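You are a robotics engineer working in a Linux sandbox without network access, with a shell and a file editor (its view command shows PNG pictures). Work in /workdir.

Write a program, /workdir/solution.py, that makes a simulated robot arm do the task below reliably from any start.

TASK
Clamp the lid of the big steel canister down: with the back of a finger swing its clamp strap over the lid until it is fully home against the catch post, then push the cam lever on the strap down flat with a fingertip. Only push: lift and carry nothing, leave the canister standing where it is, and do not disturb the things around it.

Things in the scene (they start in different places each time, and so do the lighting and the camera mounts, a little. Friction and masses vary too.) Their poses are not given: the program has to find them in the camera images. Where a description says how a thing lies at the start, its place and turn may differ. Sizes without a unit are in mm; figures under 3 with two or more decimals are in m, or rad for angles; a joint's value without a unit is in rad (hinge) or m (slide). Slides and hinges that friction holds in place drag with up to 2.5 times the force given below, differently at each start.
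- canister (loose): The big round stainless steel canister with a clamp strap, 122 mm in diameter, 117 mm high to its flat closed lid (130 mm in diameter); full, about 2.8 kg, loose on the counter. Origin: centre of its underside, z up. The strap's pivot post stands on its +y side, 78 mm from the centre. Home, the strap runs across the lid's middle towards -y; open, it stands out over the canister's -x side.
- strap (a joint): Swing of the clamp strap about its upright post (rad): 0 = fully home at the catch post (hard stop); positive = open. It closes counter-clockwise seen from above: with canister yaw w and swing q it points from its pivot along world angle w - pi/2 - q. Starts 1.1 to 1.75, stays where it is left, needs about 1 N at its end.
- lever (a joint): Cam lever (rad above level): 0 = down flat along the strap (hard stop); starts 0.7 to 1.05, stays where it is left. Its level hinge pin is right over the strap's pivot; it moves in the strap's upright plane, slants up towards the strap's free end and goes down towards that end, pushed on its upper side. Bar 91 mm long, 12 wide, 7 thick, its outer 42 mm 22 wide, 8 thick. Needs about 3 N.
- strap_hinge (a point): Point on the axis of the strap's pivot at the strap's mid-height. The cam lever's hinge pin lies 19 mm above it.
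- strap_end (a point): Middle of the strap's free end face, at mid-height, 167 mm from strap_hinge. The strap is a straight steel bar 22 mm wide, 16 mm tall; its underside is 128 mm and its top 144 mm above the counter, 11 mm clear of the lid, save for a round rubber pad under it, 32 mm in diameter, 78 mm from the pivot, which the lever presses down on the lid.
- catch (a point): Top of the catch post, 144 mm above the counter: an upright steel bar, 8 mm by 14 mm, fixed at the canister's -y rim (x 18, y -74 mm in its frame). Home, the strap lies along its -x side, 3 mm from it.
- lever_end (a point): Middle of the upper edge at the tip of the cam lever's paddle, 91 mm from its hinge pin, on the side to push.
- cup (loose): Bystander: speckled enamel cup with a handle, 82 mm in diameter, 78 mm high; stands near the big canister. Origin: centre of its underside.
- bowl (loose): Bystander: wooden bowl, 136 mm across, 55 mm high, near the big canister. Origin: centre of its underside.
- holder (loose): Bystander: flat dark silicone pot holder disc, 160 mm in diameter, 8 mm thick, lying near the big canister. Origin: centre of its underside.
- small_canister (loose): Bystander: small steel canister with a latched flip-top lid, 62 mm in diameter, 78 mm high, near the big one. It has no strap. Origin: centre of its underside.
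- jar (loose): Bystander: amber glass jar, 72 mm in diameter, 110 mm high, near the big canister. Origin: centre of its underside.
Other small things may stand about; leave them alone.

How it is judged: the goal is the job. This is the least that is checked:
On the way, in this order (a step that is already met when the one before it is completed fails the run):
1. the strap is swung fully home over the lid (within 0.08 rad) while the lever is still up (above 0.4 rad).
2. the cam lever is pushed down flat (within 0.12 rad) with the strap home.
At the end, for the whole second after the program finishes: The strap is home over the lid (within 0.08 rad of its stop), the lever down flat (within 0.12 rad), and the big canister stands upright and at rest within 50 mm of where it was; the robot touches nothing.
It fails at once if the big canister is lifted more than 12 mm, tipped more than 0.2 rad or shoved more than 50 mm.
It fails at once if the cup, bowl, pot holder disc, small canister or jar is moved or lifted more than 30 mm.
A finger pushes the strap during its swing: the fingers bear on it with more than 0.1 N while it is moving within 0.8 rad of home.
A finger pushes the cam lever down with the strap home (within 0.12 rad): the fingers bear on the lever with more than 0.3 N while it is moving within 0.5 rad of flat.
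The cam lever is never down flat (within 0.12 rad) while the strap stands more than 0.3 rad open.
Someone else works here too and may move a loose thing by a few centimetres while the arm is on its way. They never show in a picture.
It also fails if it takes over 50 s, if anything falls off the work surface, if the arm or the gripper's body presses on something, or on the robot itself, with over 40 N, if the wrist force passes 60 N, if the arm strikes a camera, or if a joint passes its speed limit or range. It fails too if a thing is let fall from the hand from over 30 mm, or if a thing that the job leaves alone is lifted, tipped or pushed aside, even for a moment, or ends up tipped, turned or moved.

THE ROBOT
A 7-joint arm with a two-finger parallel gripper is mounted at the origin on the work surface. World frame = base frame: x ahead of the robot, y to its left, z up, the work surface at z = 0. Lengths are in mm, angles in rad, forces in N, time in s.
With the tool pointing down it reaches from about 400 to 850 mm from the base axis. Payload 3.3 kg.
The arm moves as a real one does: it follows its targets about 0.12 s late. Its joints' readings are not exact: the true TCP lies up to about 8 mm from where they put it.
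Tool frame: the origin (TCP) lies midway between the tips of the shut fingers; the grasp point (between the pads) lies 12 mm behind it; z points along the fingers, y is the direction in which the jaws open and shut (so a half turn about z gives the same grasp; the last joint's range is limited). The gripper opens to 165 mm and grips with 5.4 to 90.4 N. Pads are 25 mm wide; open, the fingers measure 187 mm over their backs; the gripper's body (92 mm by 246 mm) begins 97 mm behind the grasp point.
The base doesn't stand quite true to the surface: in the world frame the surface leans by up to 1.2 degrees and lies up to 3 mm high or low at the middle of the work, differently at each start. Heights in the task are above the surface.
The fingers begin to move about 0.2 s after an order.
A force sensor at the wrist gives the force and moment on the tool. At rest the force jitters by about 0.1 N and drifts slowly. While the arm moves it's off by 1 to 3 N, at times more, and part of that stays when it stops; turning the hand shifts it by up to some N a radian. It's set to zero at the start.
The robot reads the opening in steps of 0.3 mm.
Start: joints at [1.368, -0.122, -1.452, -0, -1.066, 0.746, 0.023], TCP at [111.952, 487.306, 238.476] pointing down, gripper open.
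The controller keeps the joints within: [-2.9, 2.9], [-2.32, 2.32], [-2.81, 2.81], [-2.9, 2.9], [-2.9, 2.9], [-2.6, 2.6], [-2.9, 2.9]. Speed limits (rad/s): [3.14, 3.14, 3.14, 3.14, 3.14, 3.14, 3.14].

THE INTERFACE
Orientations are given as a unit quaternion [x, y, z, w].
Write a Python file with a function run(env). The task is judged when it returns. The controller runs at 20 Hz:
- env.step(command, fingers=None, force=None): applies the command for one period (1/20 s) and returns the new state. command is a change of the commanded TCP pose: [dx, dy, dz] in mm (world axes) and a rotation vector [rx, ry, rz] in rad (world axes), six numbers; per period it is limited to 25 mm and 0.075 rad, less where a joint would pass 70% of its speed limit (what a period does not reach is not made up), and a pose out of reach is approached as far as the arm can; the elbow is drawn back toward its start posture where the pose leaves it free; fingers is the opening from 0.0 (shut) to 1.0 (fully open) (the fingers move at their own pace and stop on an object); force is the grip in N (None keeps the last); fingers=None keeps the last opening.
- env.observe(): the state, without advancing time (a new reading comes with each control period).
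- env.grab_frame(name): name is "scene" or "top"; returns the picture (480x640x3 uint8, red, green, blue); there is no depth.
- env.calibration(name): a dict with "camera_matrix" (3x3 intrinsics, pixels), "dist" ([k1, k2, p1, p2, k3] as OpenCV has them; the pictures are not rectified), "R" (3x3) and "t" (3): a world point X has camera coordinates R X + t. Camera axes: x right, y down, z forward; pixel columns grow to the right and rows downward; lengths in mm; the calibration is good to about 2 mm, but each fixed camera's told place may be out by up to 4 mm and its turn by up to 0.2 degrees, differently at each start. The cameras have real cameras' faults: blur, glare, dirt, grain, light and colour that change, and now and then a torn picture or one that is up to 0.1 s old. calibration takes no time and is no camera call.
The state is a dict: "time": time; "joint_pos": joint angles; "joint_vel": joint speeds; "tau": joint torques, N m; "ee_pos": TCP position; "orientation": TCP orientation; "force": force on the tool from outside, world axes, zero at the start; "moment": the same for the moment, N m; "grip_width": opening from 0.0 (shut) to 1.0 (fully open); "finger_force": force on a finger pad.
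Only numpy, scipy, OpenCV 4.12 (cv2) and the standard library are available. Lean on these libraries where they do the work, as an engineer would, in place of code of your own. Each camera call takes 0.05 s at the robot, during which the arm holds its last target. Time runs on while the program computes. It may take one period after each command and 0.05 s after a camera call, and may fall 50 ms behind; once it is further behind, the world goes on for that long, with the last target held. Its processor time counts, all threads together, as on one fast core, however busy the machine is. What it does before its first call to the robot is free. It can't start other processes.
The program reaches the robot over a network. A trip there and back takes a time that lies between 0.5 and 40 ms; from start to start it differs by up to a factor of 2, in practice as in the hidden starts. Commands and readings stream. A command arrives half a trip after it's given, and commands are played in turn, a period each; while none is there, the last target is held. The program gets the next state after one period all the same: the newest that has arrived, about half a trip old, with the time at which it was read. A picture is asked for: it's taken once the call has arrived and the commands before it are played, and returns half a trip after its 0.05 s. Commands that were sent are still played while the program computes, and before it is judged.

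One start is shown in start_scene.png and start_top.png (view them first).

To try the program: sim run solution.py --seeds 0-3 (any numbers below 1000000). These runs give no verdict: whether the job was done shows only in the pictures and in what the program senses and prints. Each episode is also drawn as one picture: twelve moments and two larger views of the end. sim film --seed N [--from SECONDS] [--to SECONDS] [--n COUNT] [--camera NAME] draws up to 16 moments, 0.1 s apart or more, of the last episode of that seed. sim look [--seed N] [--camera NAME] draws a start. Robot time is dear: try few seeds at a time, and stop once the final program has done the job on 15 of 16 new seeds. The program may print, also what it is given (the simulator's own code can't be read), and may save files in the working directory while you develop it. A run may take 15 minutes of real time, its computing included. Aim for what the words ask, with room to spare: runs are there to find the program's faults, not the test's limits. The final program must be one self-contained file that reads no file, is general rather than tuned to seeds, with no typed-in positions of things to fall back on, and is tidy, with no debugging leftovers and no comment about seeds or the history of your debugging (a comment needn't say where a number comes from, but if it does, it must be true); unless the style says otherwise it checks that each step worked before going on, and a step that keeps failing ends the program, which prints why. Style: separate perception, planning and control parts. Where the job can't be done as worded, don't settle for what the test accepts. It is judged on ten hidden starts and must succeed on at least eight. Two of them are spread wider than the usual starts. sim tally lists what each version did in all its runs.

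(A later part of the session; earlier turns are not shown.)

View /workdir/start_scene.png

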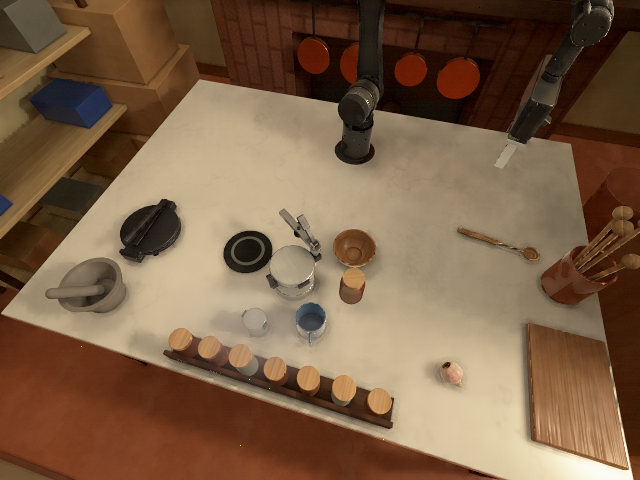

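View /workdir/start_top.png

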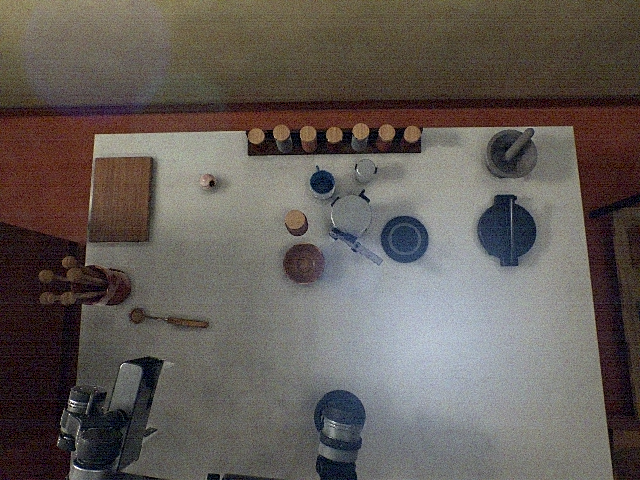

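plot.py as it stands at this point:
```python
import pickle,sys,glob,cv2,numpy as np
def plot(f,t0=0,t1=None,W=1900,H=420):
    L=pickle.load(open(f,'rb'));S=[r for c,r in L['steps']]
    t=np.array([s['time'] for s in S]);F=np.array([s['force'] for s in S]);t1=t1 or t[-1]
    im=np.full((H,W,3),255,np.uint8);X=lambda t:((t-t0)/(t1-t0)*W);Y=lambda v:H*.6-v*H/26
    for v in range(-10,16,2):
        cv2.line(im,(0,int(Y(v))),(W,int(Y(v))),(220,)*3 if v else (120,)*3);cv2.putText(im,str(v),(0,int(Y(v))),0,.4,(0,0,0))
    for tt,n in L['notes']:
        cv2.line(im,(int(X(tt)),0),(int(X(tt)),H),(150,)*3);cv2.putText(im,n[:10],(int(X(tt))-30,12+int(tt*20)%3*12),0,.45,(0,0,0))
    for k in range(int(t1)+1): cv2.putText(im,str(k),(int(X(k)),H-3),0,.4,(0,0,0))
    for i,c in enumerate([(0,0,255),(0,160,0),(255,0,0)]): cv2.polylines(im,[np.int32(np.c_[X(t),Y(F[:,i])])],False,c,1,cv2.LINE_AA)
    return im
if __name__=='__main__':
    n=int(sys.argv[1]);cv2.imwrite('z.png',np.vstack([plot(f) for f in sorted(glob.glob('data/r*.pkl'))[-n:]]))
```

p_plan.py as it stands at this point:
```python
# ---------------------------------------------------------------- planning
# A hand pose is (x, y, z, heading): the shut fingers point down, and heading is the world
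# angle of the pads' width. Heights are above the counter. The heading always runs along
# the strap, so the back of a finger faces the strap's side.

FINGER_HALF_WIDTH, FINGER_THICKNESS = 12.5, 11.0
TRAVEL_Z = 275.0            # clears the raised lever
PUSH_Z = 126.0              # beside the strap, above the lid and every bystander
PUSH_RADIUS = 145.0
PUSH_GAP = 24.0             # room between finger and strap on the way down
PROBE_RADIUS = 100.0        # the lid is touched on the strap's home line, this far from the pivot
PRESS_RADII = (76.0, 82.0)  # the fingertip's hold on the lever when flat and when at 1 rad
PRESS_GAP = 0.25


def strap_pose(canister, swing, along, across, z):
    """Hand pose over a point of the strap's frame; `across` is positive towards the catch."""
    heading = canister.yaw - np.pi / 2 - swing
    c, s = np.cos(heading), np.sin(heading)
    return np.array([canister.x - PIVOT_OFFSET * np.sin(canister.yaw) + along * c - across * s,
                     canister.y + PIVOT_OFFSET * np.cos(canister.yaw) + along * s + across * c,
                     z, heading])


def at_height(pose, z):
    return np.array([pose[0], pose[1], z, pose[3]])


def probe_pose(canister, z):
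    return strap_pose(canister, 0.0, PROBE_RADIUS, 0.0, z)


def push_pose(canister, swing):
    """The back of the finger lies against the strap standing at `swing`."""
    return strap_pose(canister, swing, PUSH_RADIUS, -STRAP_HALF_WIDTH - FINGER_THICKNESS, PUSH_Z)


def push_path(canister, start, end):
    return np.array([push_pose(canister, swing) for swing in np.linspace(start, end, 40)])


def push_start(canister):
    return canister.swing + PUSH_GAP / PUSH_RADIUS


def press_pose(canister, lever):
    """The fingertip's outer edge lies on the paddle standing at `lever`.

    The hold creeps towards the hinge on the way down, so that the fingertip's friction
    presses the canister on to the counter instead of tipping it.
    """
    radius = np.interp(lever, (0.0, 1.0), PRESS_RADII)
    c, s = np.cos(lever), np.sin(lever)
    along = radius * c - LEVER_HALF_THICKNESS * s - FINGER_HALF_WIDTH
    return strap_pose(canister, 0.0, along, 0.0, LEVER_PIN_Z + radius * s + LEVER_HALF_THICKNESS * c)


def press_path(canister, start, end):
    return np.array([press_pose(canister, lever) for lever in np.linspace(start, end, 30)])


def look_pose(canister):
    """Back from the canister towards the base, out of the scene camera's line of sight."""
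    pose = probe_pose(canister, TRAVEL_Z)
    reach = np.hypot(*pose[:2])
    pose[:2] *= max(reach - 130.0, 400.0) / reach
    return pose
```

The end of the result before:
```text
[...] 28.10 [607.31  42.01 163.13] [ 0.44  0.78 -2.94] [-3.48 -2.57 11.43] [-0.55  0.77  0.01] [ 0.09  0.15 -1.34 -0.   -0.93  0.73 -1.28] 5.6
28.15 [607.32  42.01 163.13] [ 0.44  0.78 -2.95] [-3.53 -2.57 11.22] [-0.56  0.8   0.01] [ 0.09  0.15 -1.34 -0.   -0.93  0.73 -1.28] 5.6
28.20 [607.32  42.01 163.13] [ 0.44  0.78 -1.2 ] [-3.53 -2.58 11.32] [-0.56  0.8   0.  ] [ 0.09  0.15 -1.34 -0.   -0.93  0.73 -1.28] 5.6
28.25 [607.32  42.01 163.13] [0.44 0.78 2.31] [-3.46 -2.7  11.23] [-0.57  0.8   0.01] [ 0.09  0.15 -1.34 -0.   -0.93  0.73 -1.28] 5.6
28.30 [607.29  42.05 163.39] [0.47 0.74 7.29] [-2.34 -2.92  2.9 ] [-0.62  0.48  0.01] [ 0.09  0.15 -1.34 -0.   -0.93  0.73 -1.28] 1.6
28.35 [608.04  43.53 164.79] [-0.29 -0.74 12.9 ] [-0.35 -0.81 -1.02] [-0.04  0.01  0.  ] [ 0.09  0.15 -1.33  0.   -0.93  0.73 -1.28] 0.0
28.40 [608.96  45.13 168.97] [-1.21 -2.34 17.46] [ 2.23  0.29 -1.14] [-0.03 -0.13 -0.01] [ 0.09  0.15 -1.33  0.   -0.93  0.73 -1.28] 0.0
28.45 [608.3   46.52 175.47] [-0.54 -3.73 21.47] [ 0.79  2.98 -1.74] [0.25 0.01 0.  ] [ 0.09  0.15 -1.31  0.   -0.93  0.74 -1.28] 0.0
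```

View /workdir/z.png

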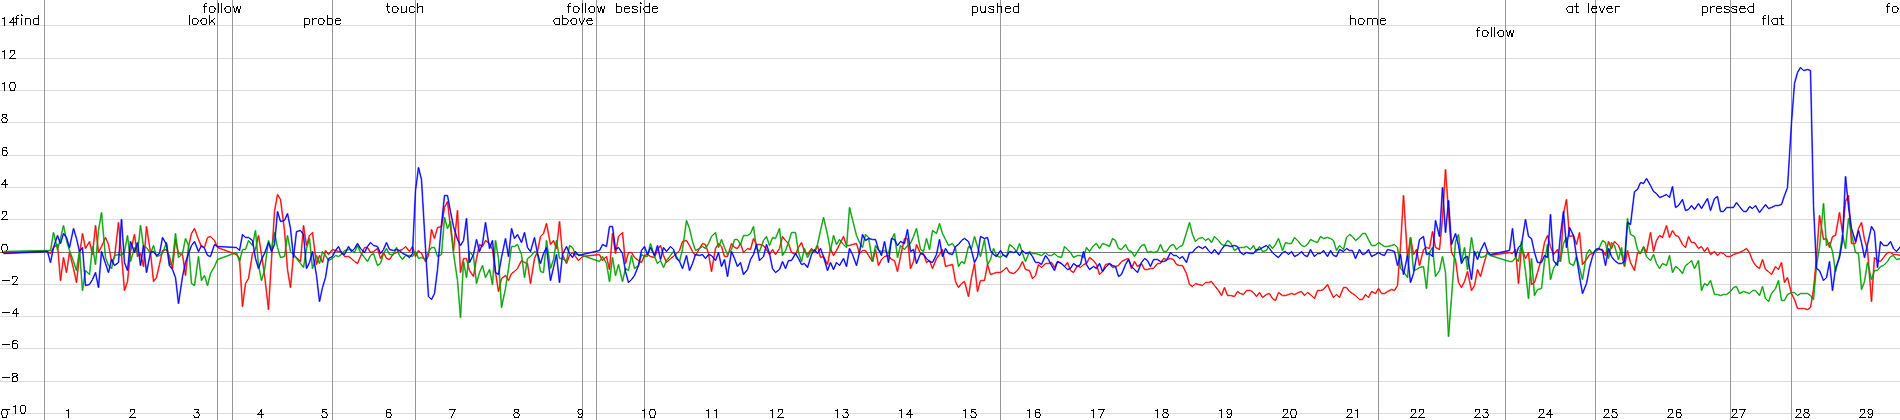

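```bash
cd /workdir; python3 - <<'E'
import pickle,glob,numpy as np
np.set_printoptions(suppress=True,precision=2,linewidth=200)
L=pickle.load(open(sorted(glob.glob('data/r*.pkl'))[-1],'rb'))
print(np.array([r['finger_force'] for c,r in L['steps'] if 9.5<r['time']<19.5]))
print(np.array([r['finger_force'] for c,r in L['steps'] if 24.5<r['time']<28.5]))
print(np.array([r['grip_width'] for c,r in L['steps'] if r['time']<5]))
print(max(r['finger_force'] for c,r in L['steps'] if r['time']<6))
E
cat > p_plan.py <<'E'
# ---------------------------------------------------------------- planning
# A hand pose is (x, y, z, heading): the shut fingers point down, z is the height of their tips
# above the counter, and heading is the world angle of the pads' width. The heading always runs
# along the strap, so that the back of a finger faces the strap's side.

FINGER_HALF_WIDTH, FINGER_THICKNESS = 12.5, 11.0
TRAVEL_Z = 280.0            # clears the raised lever
HOVER_Z = 172.0             # clears the strap and the catch post
PUSH_Z = 126.0              # beside the strap, above the lid and every bystander
PUSH_GAP = 0.18             # swing left between finger and strap on the way down
PRESS_GAP = 0.25            # angle left between fingertip and lever on the way down
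PROBE_RADIUS = 102.0        # the lid is touched on the strap's home line, this far from the pivot
LOOK_SETBACK, MIN_REACH = 130.0, 400.0

# The canister slides easily. Both holds therefore creep towards the hinge early in the stroke:
# the finger's friction then works against twisting or shoving the canister.
PUSH_RADII = ((0.5, 1.9), (128.0, 150.0))       # (strap swings, distances from the pivot)
PRESS_RADII = ((0.5, 1.05), (77.0, 83.0))       # (lever angles, distances from the hinge pin)


def strap_pose(canister, swing, along, across, z):
    """Hand pose over a point of the strap's frame; `across` is positive towards the catch."""
    heading = canister.yaw - np.pi / 2 - swing
    c, s = np.cos(heading), np.sin(heading)
    return np.array([canister.x - PIVOT_OFFSET * np.sin(canister.yaw) + along * c - across * s,
                     canister.y + PIVOT_OFFSET * np.cos(canister.yaw) + along * s + across * c,
                     z, heading])


def at_height(pose, z):
    return np.array([pose[0], pose[1], z, pose[3]])


def probe_pose(canister, z):
    return strap_pose(canister, 0.0, PROBE_RADIUS, 0.0, z)


def push_pose(canister, swing):
    """The back of a finger lies against the strap standing at `swing`."""
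    return strap_pose(canister, swing, np.interp(swing, *PUSH_RADII),
                      -STRAP_HALF_WIDTH - FINGER_THICKNESS, PUSH_Z)


def push_start(canister):
    return push_pose(canister, canister.swing + PUSH_GAP)


def press_pose(canister, lever):
    """The fingertip's outer edge lies on the paddle standing at `lever`."""
    radius = np.interp(lever, *PRESS_RADII)
    c, s = np.cos(lever), np.sin(lever)
    return strap_pose(canister, 0.0, radius * c - LEVER_HALF_THICKNESS * s - FINGER_HALF_WIDTH,
                      0.0, LEVER_PIN_Z + radius * s + LEVER_HALF_THICKNESS * c)


def stroke(pose_at, canister, start, end):
    """Waypoints that carry a joint from `start` to `end`."""
    return [pose_at(canister, value) for value in np.linspace(start, end, 30)]


def look_pose(canister):
    """Set back towards the base, out of the scene camera's view of the canister."""
    pose = probe_pose(canister, TRAVEL_Z)
    reach = np.hypot(*pose[:2])
    pose[:2] *= max(reach - LOOK_SETBACK, MIN_REACH) / reach
    return pose


def route(start, goal):
    """Up to travel height, round the base rather than past it, and down to the goal."""
    ends = [(np.hypot(x, y), np.arctan2(y, x), heading) for x, y, _, heading in (start, goal)]
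    return [np.array([reach * np.cos(bearing), reach * np.sin(bearing), TRAVEL_Z, heading])
            for reach, bearing, heading in np.linspace(*ends, 12)] + [goal]


def hand_twist(canister):
    """The half turns of the hand that keep the wrist nearest mid-range over the whole swing."""
    inward = np.arctan2(canister.y, canister.x) - np.pi
    mid_heading = push_pose(canister, canister.swing / 2)[3]
    return np.pi * np.round((inward - mid_heading) / np.pi)


E
cat > p_ctl.py <<'E'
# ---------------------------------------------------------------- control

PERIOD = 0.05
ACCELERATION, TURN_RATE = 700.0, 1.2
TRAVEL_SPEED, NEAR_SPEED, PUSH_SPEED, PRESS_SPEED, TOUCH_SPEED = 280.0, 70.0, 70.0, 40.0, 12.0
GRIP_FORCE = 40.0
WRIST_LIMIT = 22.0          # any move stops at this change of wrist force
PAD_CONTACT = 0.6           # a pad force above this means that a finger touches something


class Arm:
    """Streams hand poses to the robot, fingers shut, and watches the forces."""

    def __init__(self, env):
        self.env = env
        self.state = env.observe()
        self.offset = np.zeros(4)   # the arm's own reading minus the planner's pose
        self.target = self.reading()

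    def reading(self):
        """TCP and angle of the tool's x axis, the latter unwrapped about the way to the base."""
        x, y, z = self.state["ee_pos"]
        axis = Rotation.from_quat(self.state["orientation"]).apply([1, 0, 0])
        inward = np.arctan2(y, x) - np.pi
        turn = (np.arctan2(axis[1], axis[0]) - inward + np.pi) % (2 * np.pi) - np.pi
        return np.array([x, y, z, inward + turn])

    def pose(self):
        return self.reading() - self.offset

    def pad_force(self):
        return self.state["finger_force"]

    def command(self, pose):
        """Make `pose` the target for one period."""
        dx, dy, dz, turn = change = pose + self.offset - self.target
        self.state = self.env.step([dx, dy, dz, 0, 0, turn], fingers=0.0, force=GRIP_FORCE)
        self.target = self.target + change

    def settle(self, periods=4):
        for _ in range(periods):
            self.command(self.target - self.offset)

    def follow(self, waypoints, speed, stop=lambda: False, end_speed=0.0, start_speed=0.0):
        """Move through the waypoints. True if stop() or the wrist force cut the move short."""
        path = np.vstack([self.target - self.offset, waypoints])
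        steps = np.diff(path, axis=0)
        lengths = np.maximum(np.linalg.norm(steps[:, :3], axis=1), np.abs(steps[:, 3]) * speed / TURN_RATE)
        distance = np.append(0, np.cumsum(lengths))
        rest = np.array(self.state["force"])
        done, rate = 0.0, start_speed
        while done < distance[-1]:
            braking = np.sqrt(end_speed ** 2 + ACCELERATION * (distance[-1] - done))
            rate = min(speed, rate + ACCELERATION * PERIOD, braking)
            done += rate * PERIOD
            self.command(np.array([np.interp(done, distance, column) for column in path.T]))
            if stop() or np.linalg.norm(self.state["force"] - rest) > WRIST_LIMIT:
                self.command(self.pose())   # take back the target's lead over the arm
                return True
        return False

    def move(self, waypoints, speed):
        """Move through free space. False if the hand met something or fell short."""
        if self.follow(waypoints, speed, lambda: self.pad_force() > PAD_CONTACT):
            return False
        self.settle()
        if np.linalg.norm(self.reading() - self.target) > 5.0:
            self.settle()
            self.target = self.reading()
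            self.follow(waypoints[-1:], NEAR_SPEED, lambda: self.pad_force() > PAD_CONTACT)
            self.settle()
        return np.linalg.norm(self.pose() - waypoints[-1]) < 8.0

    def touch(self, waypoints, rise):
        """Creep on until the pad force jumps by `rise`. The pose there, or None."""
        forces, poses = [], []

        def resisted():
            forces.append(self.pad_force())
            poses.append(self.pose())
            return len(forces) > 4 and forces[-1] - np.median(forces[-12:-2]) > rise

        return poses[-1] if self.follow(waypoints, TOUCH_SPEED, resisted, TOUCH_SPEED) else None


# ---------------------------------------------------------------- the job

TRIES = 3
LAST_START = 38.0           # no step is begun after this time
PROBE_RANGE = 18.0          # how far the lid may be from its nominal height
CREEP_SWING = 0.15          # the strap is eased through this last part of its swing
OVERTRAVEL_SWING = 0.11
CREEP_LEVER, OVERTRAVEL_Z = 0.13, 6.0
HOME_SEEN, HOME_FELT = 0.035, 0.07      # swing that passes as home: by sight, and with the stop felt
FLAT_SEEN, FLAT_FELT = 0.05, 0.11       # likewise for the lever


class Job:
    """The steps of the task, each checked before the next."""

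    def __init__(self, env):
        self.arm, self.eyes = Arm(env), Perception(env)
        self.arm.settle(1)
        self.canister = self.eyes.find()
        note('find', self.canister)
        self.arm.offset[3] = hand_twist(self.canister)
        self.home_felt = self.flat_felt = False

    def look(self, **expected):
        self.canister = self.eyes.follow(self.canister._replace(**expected))
        note('look', self.canister)

    def go(self, pose):
        return self.arm.move(route(self.arm.pose(), pose), TRAVEL_SPEED)

    def lift(self, z):
        """Rise out of any contact."""
        pose = self.arm.pose()
        self.arm.follow([at_height(pose, max(z, pose[2] + 15))], TRAVEL_SPEED, end_speed=NEAR_SPEED)
        self.arm.settle(2)

    def stand_back(self, **expected):
        if not self.go(look_pose(self.canister)):
            raise StepFailed("the arm could not stand back to look")
        self.look(**expected)

    def repeat(self, step, done, failure):
        """Run step() until done() holds."""
        for _ in range(TRIES):
            if done():
                return
            if self.arm.state["time"] > LAST_START:
                raise StepFailed(failure + ", and time has run out")
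            step()
        if not done():
            raise StepFailed(failure)

    def gauge_lid(self):
        """Touch the lid to learn the height of the counter as the arm reads it."""
        for _ in range(TRIES):
            self.stand_back()
            contact = None
            if (self.go(probe_pose(self.canister, HOVER_Z))
                    and self.arm.move([probe_pose(self.canister, LID_Z + PROBE_RANGE)], NEAR_SPEED)):
                contact = self.arm.touch([probe_pose(self.canister, LID_Z - PROBE_RANGE)], PAD_CONTACT)
            note('lid', contact)
            self.lift(HOVER_Z)
            if contact is not None:
                self.arm.offset[2] += contact[2] - LID_Z
                return
        raise StepFailed("the lid was not felt where it was seen")

    def swing_strap(self):
        arm = self.arm
        self.home_felt = False
        ready = self.go(at_height(push_start(self.canister), HOVER_Z))
        if ready and self.canister.swing > 0.8:     # nearer home the hand hides the canister
            self.look()
        canister, start = self.canister, push_start(self.canister)
        if ready and arm.move([at_height(start, HOVER_Z), start], NEAR_SPEED):
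            note('beside')
            jammed = arm.follow(stroke(push_pose, canister, canister.swing + PUSH_GAP, CREEP_SWING),
                                PUSH_SPEED, lambda: arm.pad_force() > 5.0, TOUCH_SPEED)
            note('creep')
            if not jammed:
                stop = arm.touch(stroke(push_pose, canister, CREEP_SWING, -OVERTRAVEL_SWING), 0.3)
                self.home_felt = stop is not None
                note('home', None if stop is None else (stop - push_pose(canister, 0))[:2] @ [np.cos(canister.yaw), np.sin(canister.yaw)])
            pose = arm.pose()
            arm.follow([pose + 8 * np.array([np.sin(pose[3]), -np.cos(pose[3]), 0, 0])], NEAR_SPEED)
        self.lift(HOVER_Z)
        self.stand_back(swing=0.0)

    def press_lever(self):
        arm, canister = self.arm, self.canister
        self.flat_felt = False
        start, flat = canister.lever + PRESS_GAP, press_pose(canister, 0.0)
        if (self.go(at_height(press_pose(canister, start), TRAVEL_Z))
                and arm.move([press_pose(canister, start)], NEAR_SPEED)):
            note('at lever')
            jammed = arm.follow(stroke(press_pose, canister, start, CREEP_LEVER),
                                PRESS_SPEED, lambda: arm.pad_force() > 9.0, TOUCH_SPEED)
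            note('creep')
            if not jammed:
                stop = arm.touch([flat, at_height(flat, flat[2] - OVERTRAVEL_Z)], 2.0)
                self.flat_felt = stop is not None and stop[2] < flat[2] + 4.0
                note('flat', None if stop is None else stop[2] - flat[2])
        self.lift(HOVER_Z)
        self.stand_back(lever=0.0)

    def strap_home(self):
        return self.canister.swing < (HOME_FELT if self.home_felt else HOME_SEEN)

    def lever_flat(self):
        return self.canister.lever < (FLAT_FELT if self.flat_felt else FLAT_SEEN)

    def carry_out(self):
        self.gauge_lid()
        self.repeat(self.swing_strap, self.strap_home, "the strap did not go home")
        self.repeat(self.press_lever, self.lever_flat, "the lever did not go down flat")
        self.repeat(self.swing_strap, self.strap_home, "the strap did not stay home")


def run(env):
    try:
        Job(env).carry_out()
        print("Done: the strap is home and the lever is flat.")
    except StepFailed as failure:
        print(f"Stopped: {failure}.")
E
sed -i 's/^    for i,c in enumerate(\[(0,0,255)/    cv2.polylines(im,[np.int32(np.c_[X(t),Y(2*np.array([s["finger_force"] for s in S]))])],False,(0,0,0),2,cv2.LINE_AA)\n&/' plot.py
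cat > mk.sh <<'E'
cat p_head.py p_perc.py p_plan.py p_ctl.py p_log.py > dev.py
cat p_head.py p_perc.py p_plan.py p_ctl.py | grep -v "^ *note(" > solution.py
E
sh mk.sh; sim run dev.py --seeds 0-3; python3 plot.py 4
```

View /workdir/z.png

```text
[0.   0.   0.   0.   0.   0.   0.   0.   0.   0.   0.   0.   0.   0.   0.   0.   0.   0.   0.   0.   0.   0.   0.   0.   0.51 0.49 0.48 0.47 0.47 0.47 0.46 0.45 0.44 0.44 0.43 0.43 0.42 0.42 0.42
 0.42 0.42 0.42 0.42 0.42 0.42 0.42 0.42 0.42 0.42 0.42 0.42 0.42 0.41 0.41 0.41 0.41 0.41 0.41 0.41 0.41 0.41 0.41 0.41 0.41 0.41 0.41 0.41 0.41 0.41 0.41 0.41 0.41 0.41 0.4  0.39 0.39 0.39 0.39
 0.39 0.4  0.4  0.41 0.41 0.41 0.41 0.41 0.41 0.41 0.41 0.41 0.41 0.41 0.41 0.41 0.4  0.4  0.4  0.4  0.4  0.4  0.4  0.4  0.4  0.4  0.4  0.4  0.41 0.42 0.43 0.43 0.44 0.45 0.44 0.44 0.44 0.44 0.44
 0.44 0.44 0.43 0.4  0.4  0.41 0.42 0.41 0.42 0.42 0.43 0.43 0.43 0.43 0.43 0.42 0.42 0.42 0.42 0.42 0.42 0.41 0.41 0.41 0.41 0.41 0.4  0.4  0.4  0.4  0.4  0.4  0.4  0.4  0.4  0.4  0.4  0.4  0.4
 0.4  0.4  0.4  0.4  0.4  0.4  0.4  0.4  0.4  0.4  0.4  0.4  0.4  0.4  0.4  0.4  0.4  0.4  0.4  0.41 0.41 0.41 0.41 0.41 0.74 1.11 1.05 1.05 1.07 1.07 1.08 1.09 1.1  1.12 1.14 1.16 1.18 1.21 1.23
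 1.24 1.24 1.24 1.26 1.28]
[0.   0.   0.   0.   0.   0.   0.   0.   0.   0.   0.   0.   0.   0.   0.   0.   0.   1.24 1.23 1.25 1.26 1.26 1.26 1.27 1.27 1.27 1.27 1.27 1.26 1.27 1.26 1.26 1.26 1.27 1.26 1.25 1.25 1.25 1.24
 1.24 1.26 1.26 1.27 1.28 1.28 1.28 1.25 1.24 1.23 1.2  1.16 1.23 1.24 1.25 1.25 1.25 1.25 1.25 1.25 1.26 1.27 1.28 1.28 1.3  1.33 1.47 1.76 1.81 3.97 5.39 5.66 5.65 5.63 5.63 5.64 1.62 0.   0.
 0.  ]
[1.   0.2  0.12 0.05 0.02 0.01 0.   0.   0.   0.   0.   0.   0.   0.   0.   0.   0.   0.   0.   0.   0.   0.   0.   0.   0.   0.   0.   0.   0.   0.   0.   0.   0.   0.   0.   0.   0.   0.   0.
 0.   0.   0.   0.   0.   0.   0.   0.   0.   0.   0.   0.   0.   0.   0.   0.   0.   0.   0.   0.   0.   0.   0.   0.   0.   0.   0.   0.   0.   0.   0.   0.   0.   0.   0.   0.   0.   0.   0.
 0.   0.   0.   0.  ]
0.0
seed 0: ran (29.47 s, 0.59 s of it while the program computed)
  peaks (forces smoothed over 0.04 s; joint_speed as a share of its limit): {'wrist_N': 8.9, 'joint_speed': 0.46}
  printed:
    0.72 find [ 618.65 -116.5    -0.62    1.18    0.91]
    4.58 look [ 617.5  -117.06   -0.61    1.19    0.97]
    8.38 lid [ 604.8  -136.21  122.45   -2.19]
    11.88 look [ 618.08 -116.91   -0.62    1.18    0.93]
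    12.82 beside
    15.22 creep
    18.07 home None
    20.58 look [ 621.49 -117.7    -0.5     0.01    0.81]
    22.88 at lever
    24.73 creep
    26.03 flat 0.19723091205389665
    28.17 look [ 621.29 -117.57   -0.5     0.02    0.  ]
    Done: the strap is home and the lever is flat.
    data/r1799215764599256751.pkl
seed 1: ran (29.22 s, 0.56 s of it while the program computed)
  peaks (forces smoothed over 0.04 s; joint_speed as a share of its limit): {'wrist_N': 9.73, 'joint_speed': 0.4}
  printed:
    0.72 find [650.55  64.66   0.65   1.47   0.89]
    4.14 look [652.39  65.     0.68   1.5    0.91]
    8.24 lid [668.57  46.86 119.34  -0.89]
    11.97 look [652.44  64.92   0.68   1.5    0.91]
    12.93 beside
    15.97 creep
    17.98 home 3.5839097414284167
    20.59 look [653.62  65.56   0.71  -0.     0.9 ]
    22.59 at lever
    24.64 creep
    25.89 flat 0.10921694237066504
    27.92 look [653.15  65.63   0.72  -0.    -0.05]
    Done: the strap is home and the lever is flat.
    data/r1799215762290589205.pkl
seed 2: ran (28.96 s, 0.55 s of it while the program computed)
  peaks (forces smoothed over 0.04 s; joint_speed as a share of its limit): {'wrist_N': 9.24, 'joint_speed': 0.46}
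  printed:
    0.70 find [598.64  27.08  -0.42   1.53   0.97]
    4.09 look [598.25  27.7   -0.4    1.54   1.03]
    7.89 lid [588.81   5.41 120.78  -1.97]
    11.63 look [597.42  27.46  -0.39   1.55   1.03]
    12.58 beside
    15.73 creep
    17.58 home 0.7892514913449796
    20.02 look [599.05  28.94  -0.41   0.02   0.88]
    22.38 at lever
    24.38 creep
    25.52 flat 0.40205185280717615
    27.66 look [599.07  28.69  -0.41   0.02   0.  ]
    Done: the strap is home and the lever is flat.
    data/r1799215758709128591.pkl
seed 3: ran (29.67 s, 0.64 s of it while the program computed)
  peaks (forces smoothed over 0.04 s; joint_speed as a share of its limit): {'wrist_N': 8.34, 'joint_speed': 0.45}
  printed:
    0.78 find [608.72 -37.79  -0.01   1.52   0.95]
    4.47 look [611.3  -37.92   0.01   1.54   0.96]
    8.47 lid [612.51 -61.37 120.22  -1.56]
    12.23 look [611.21 -37.76   0.01   1.54   0.96]
    13.18 beside
    16.33 creep
    18.13 home 1.1026898119800934
    20.61 look [609.95 -37.45   0.02   0.02   0.98]
    22.81 at lever
    25.01 creep
    26.26 flat -0.009219375267548457
    28.38 look [610.23 -37.82   0.03   0.03  -0.01]
    Done: the strap is home and the lever is flat.
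    data/r1799215760211190877.pkl
seed 0 drawn, picture: /workdir/pics/film_21_0.png
seed 1 drawn, picture: /workdir/pics/film_21_1.png
seed 2 drawn, picture: /workdir/pics/film_21_2.png
seed 3 drawn, picture: /workdir/pics/film_21_3.png
4 run
```

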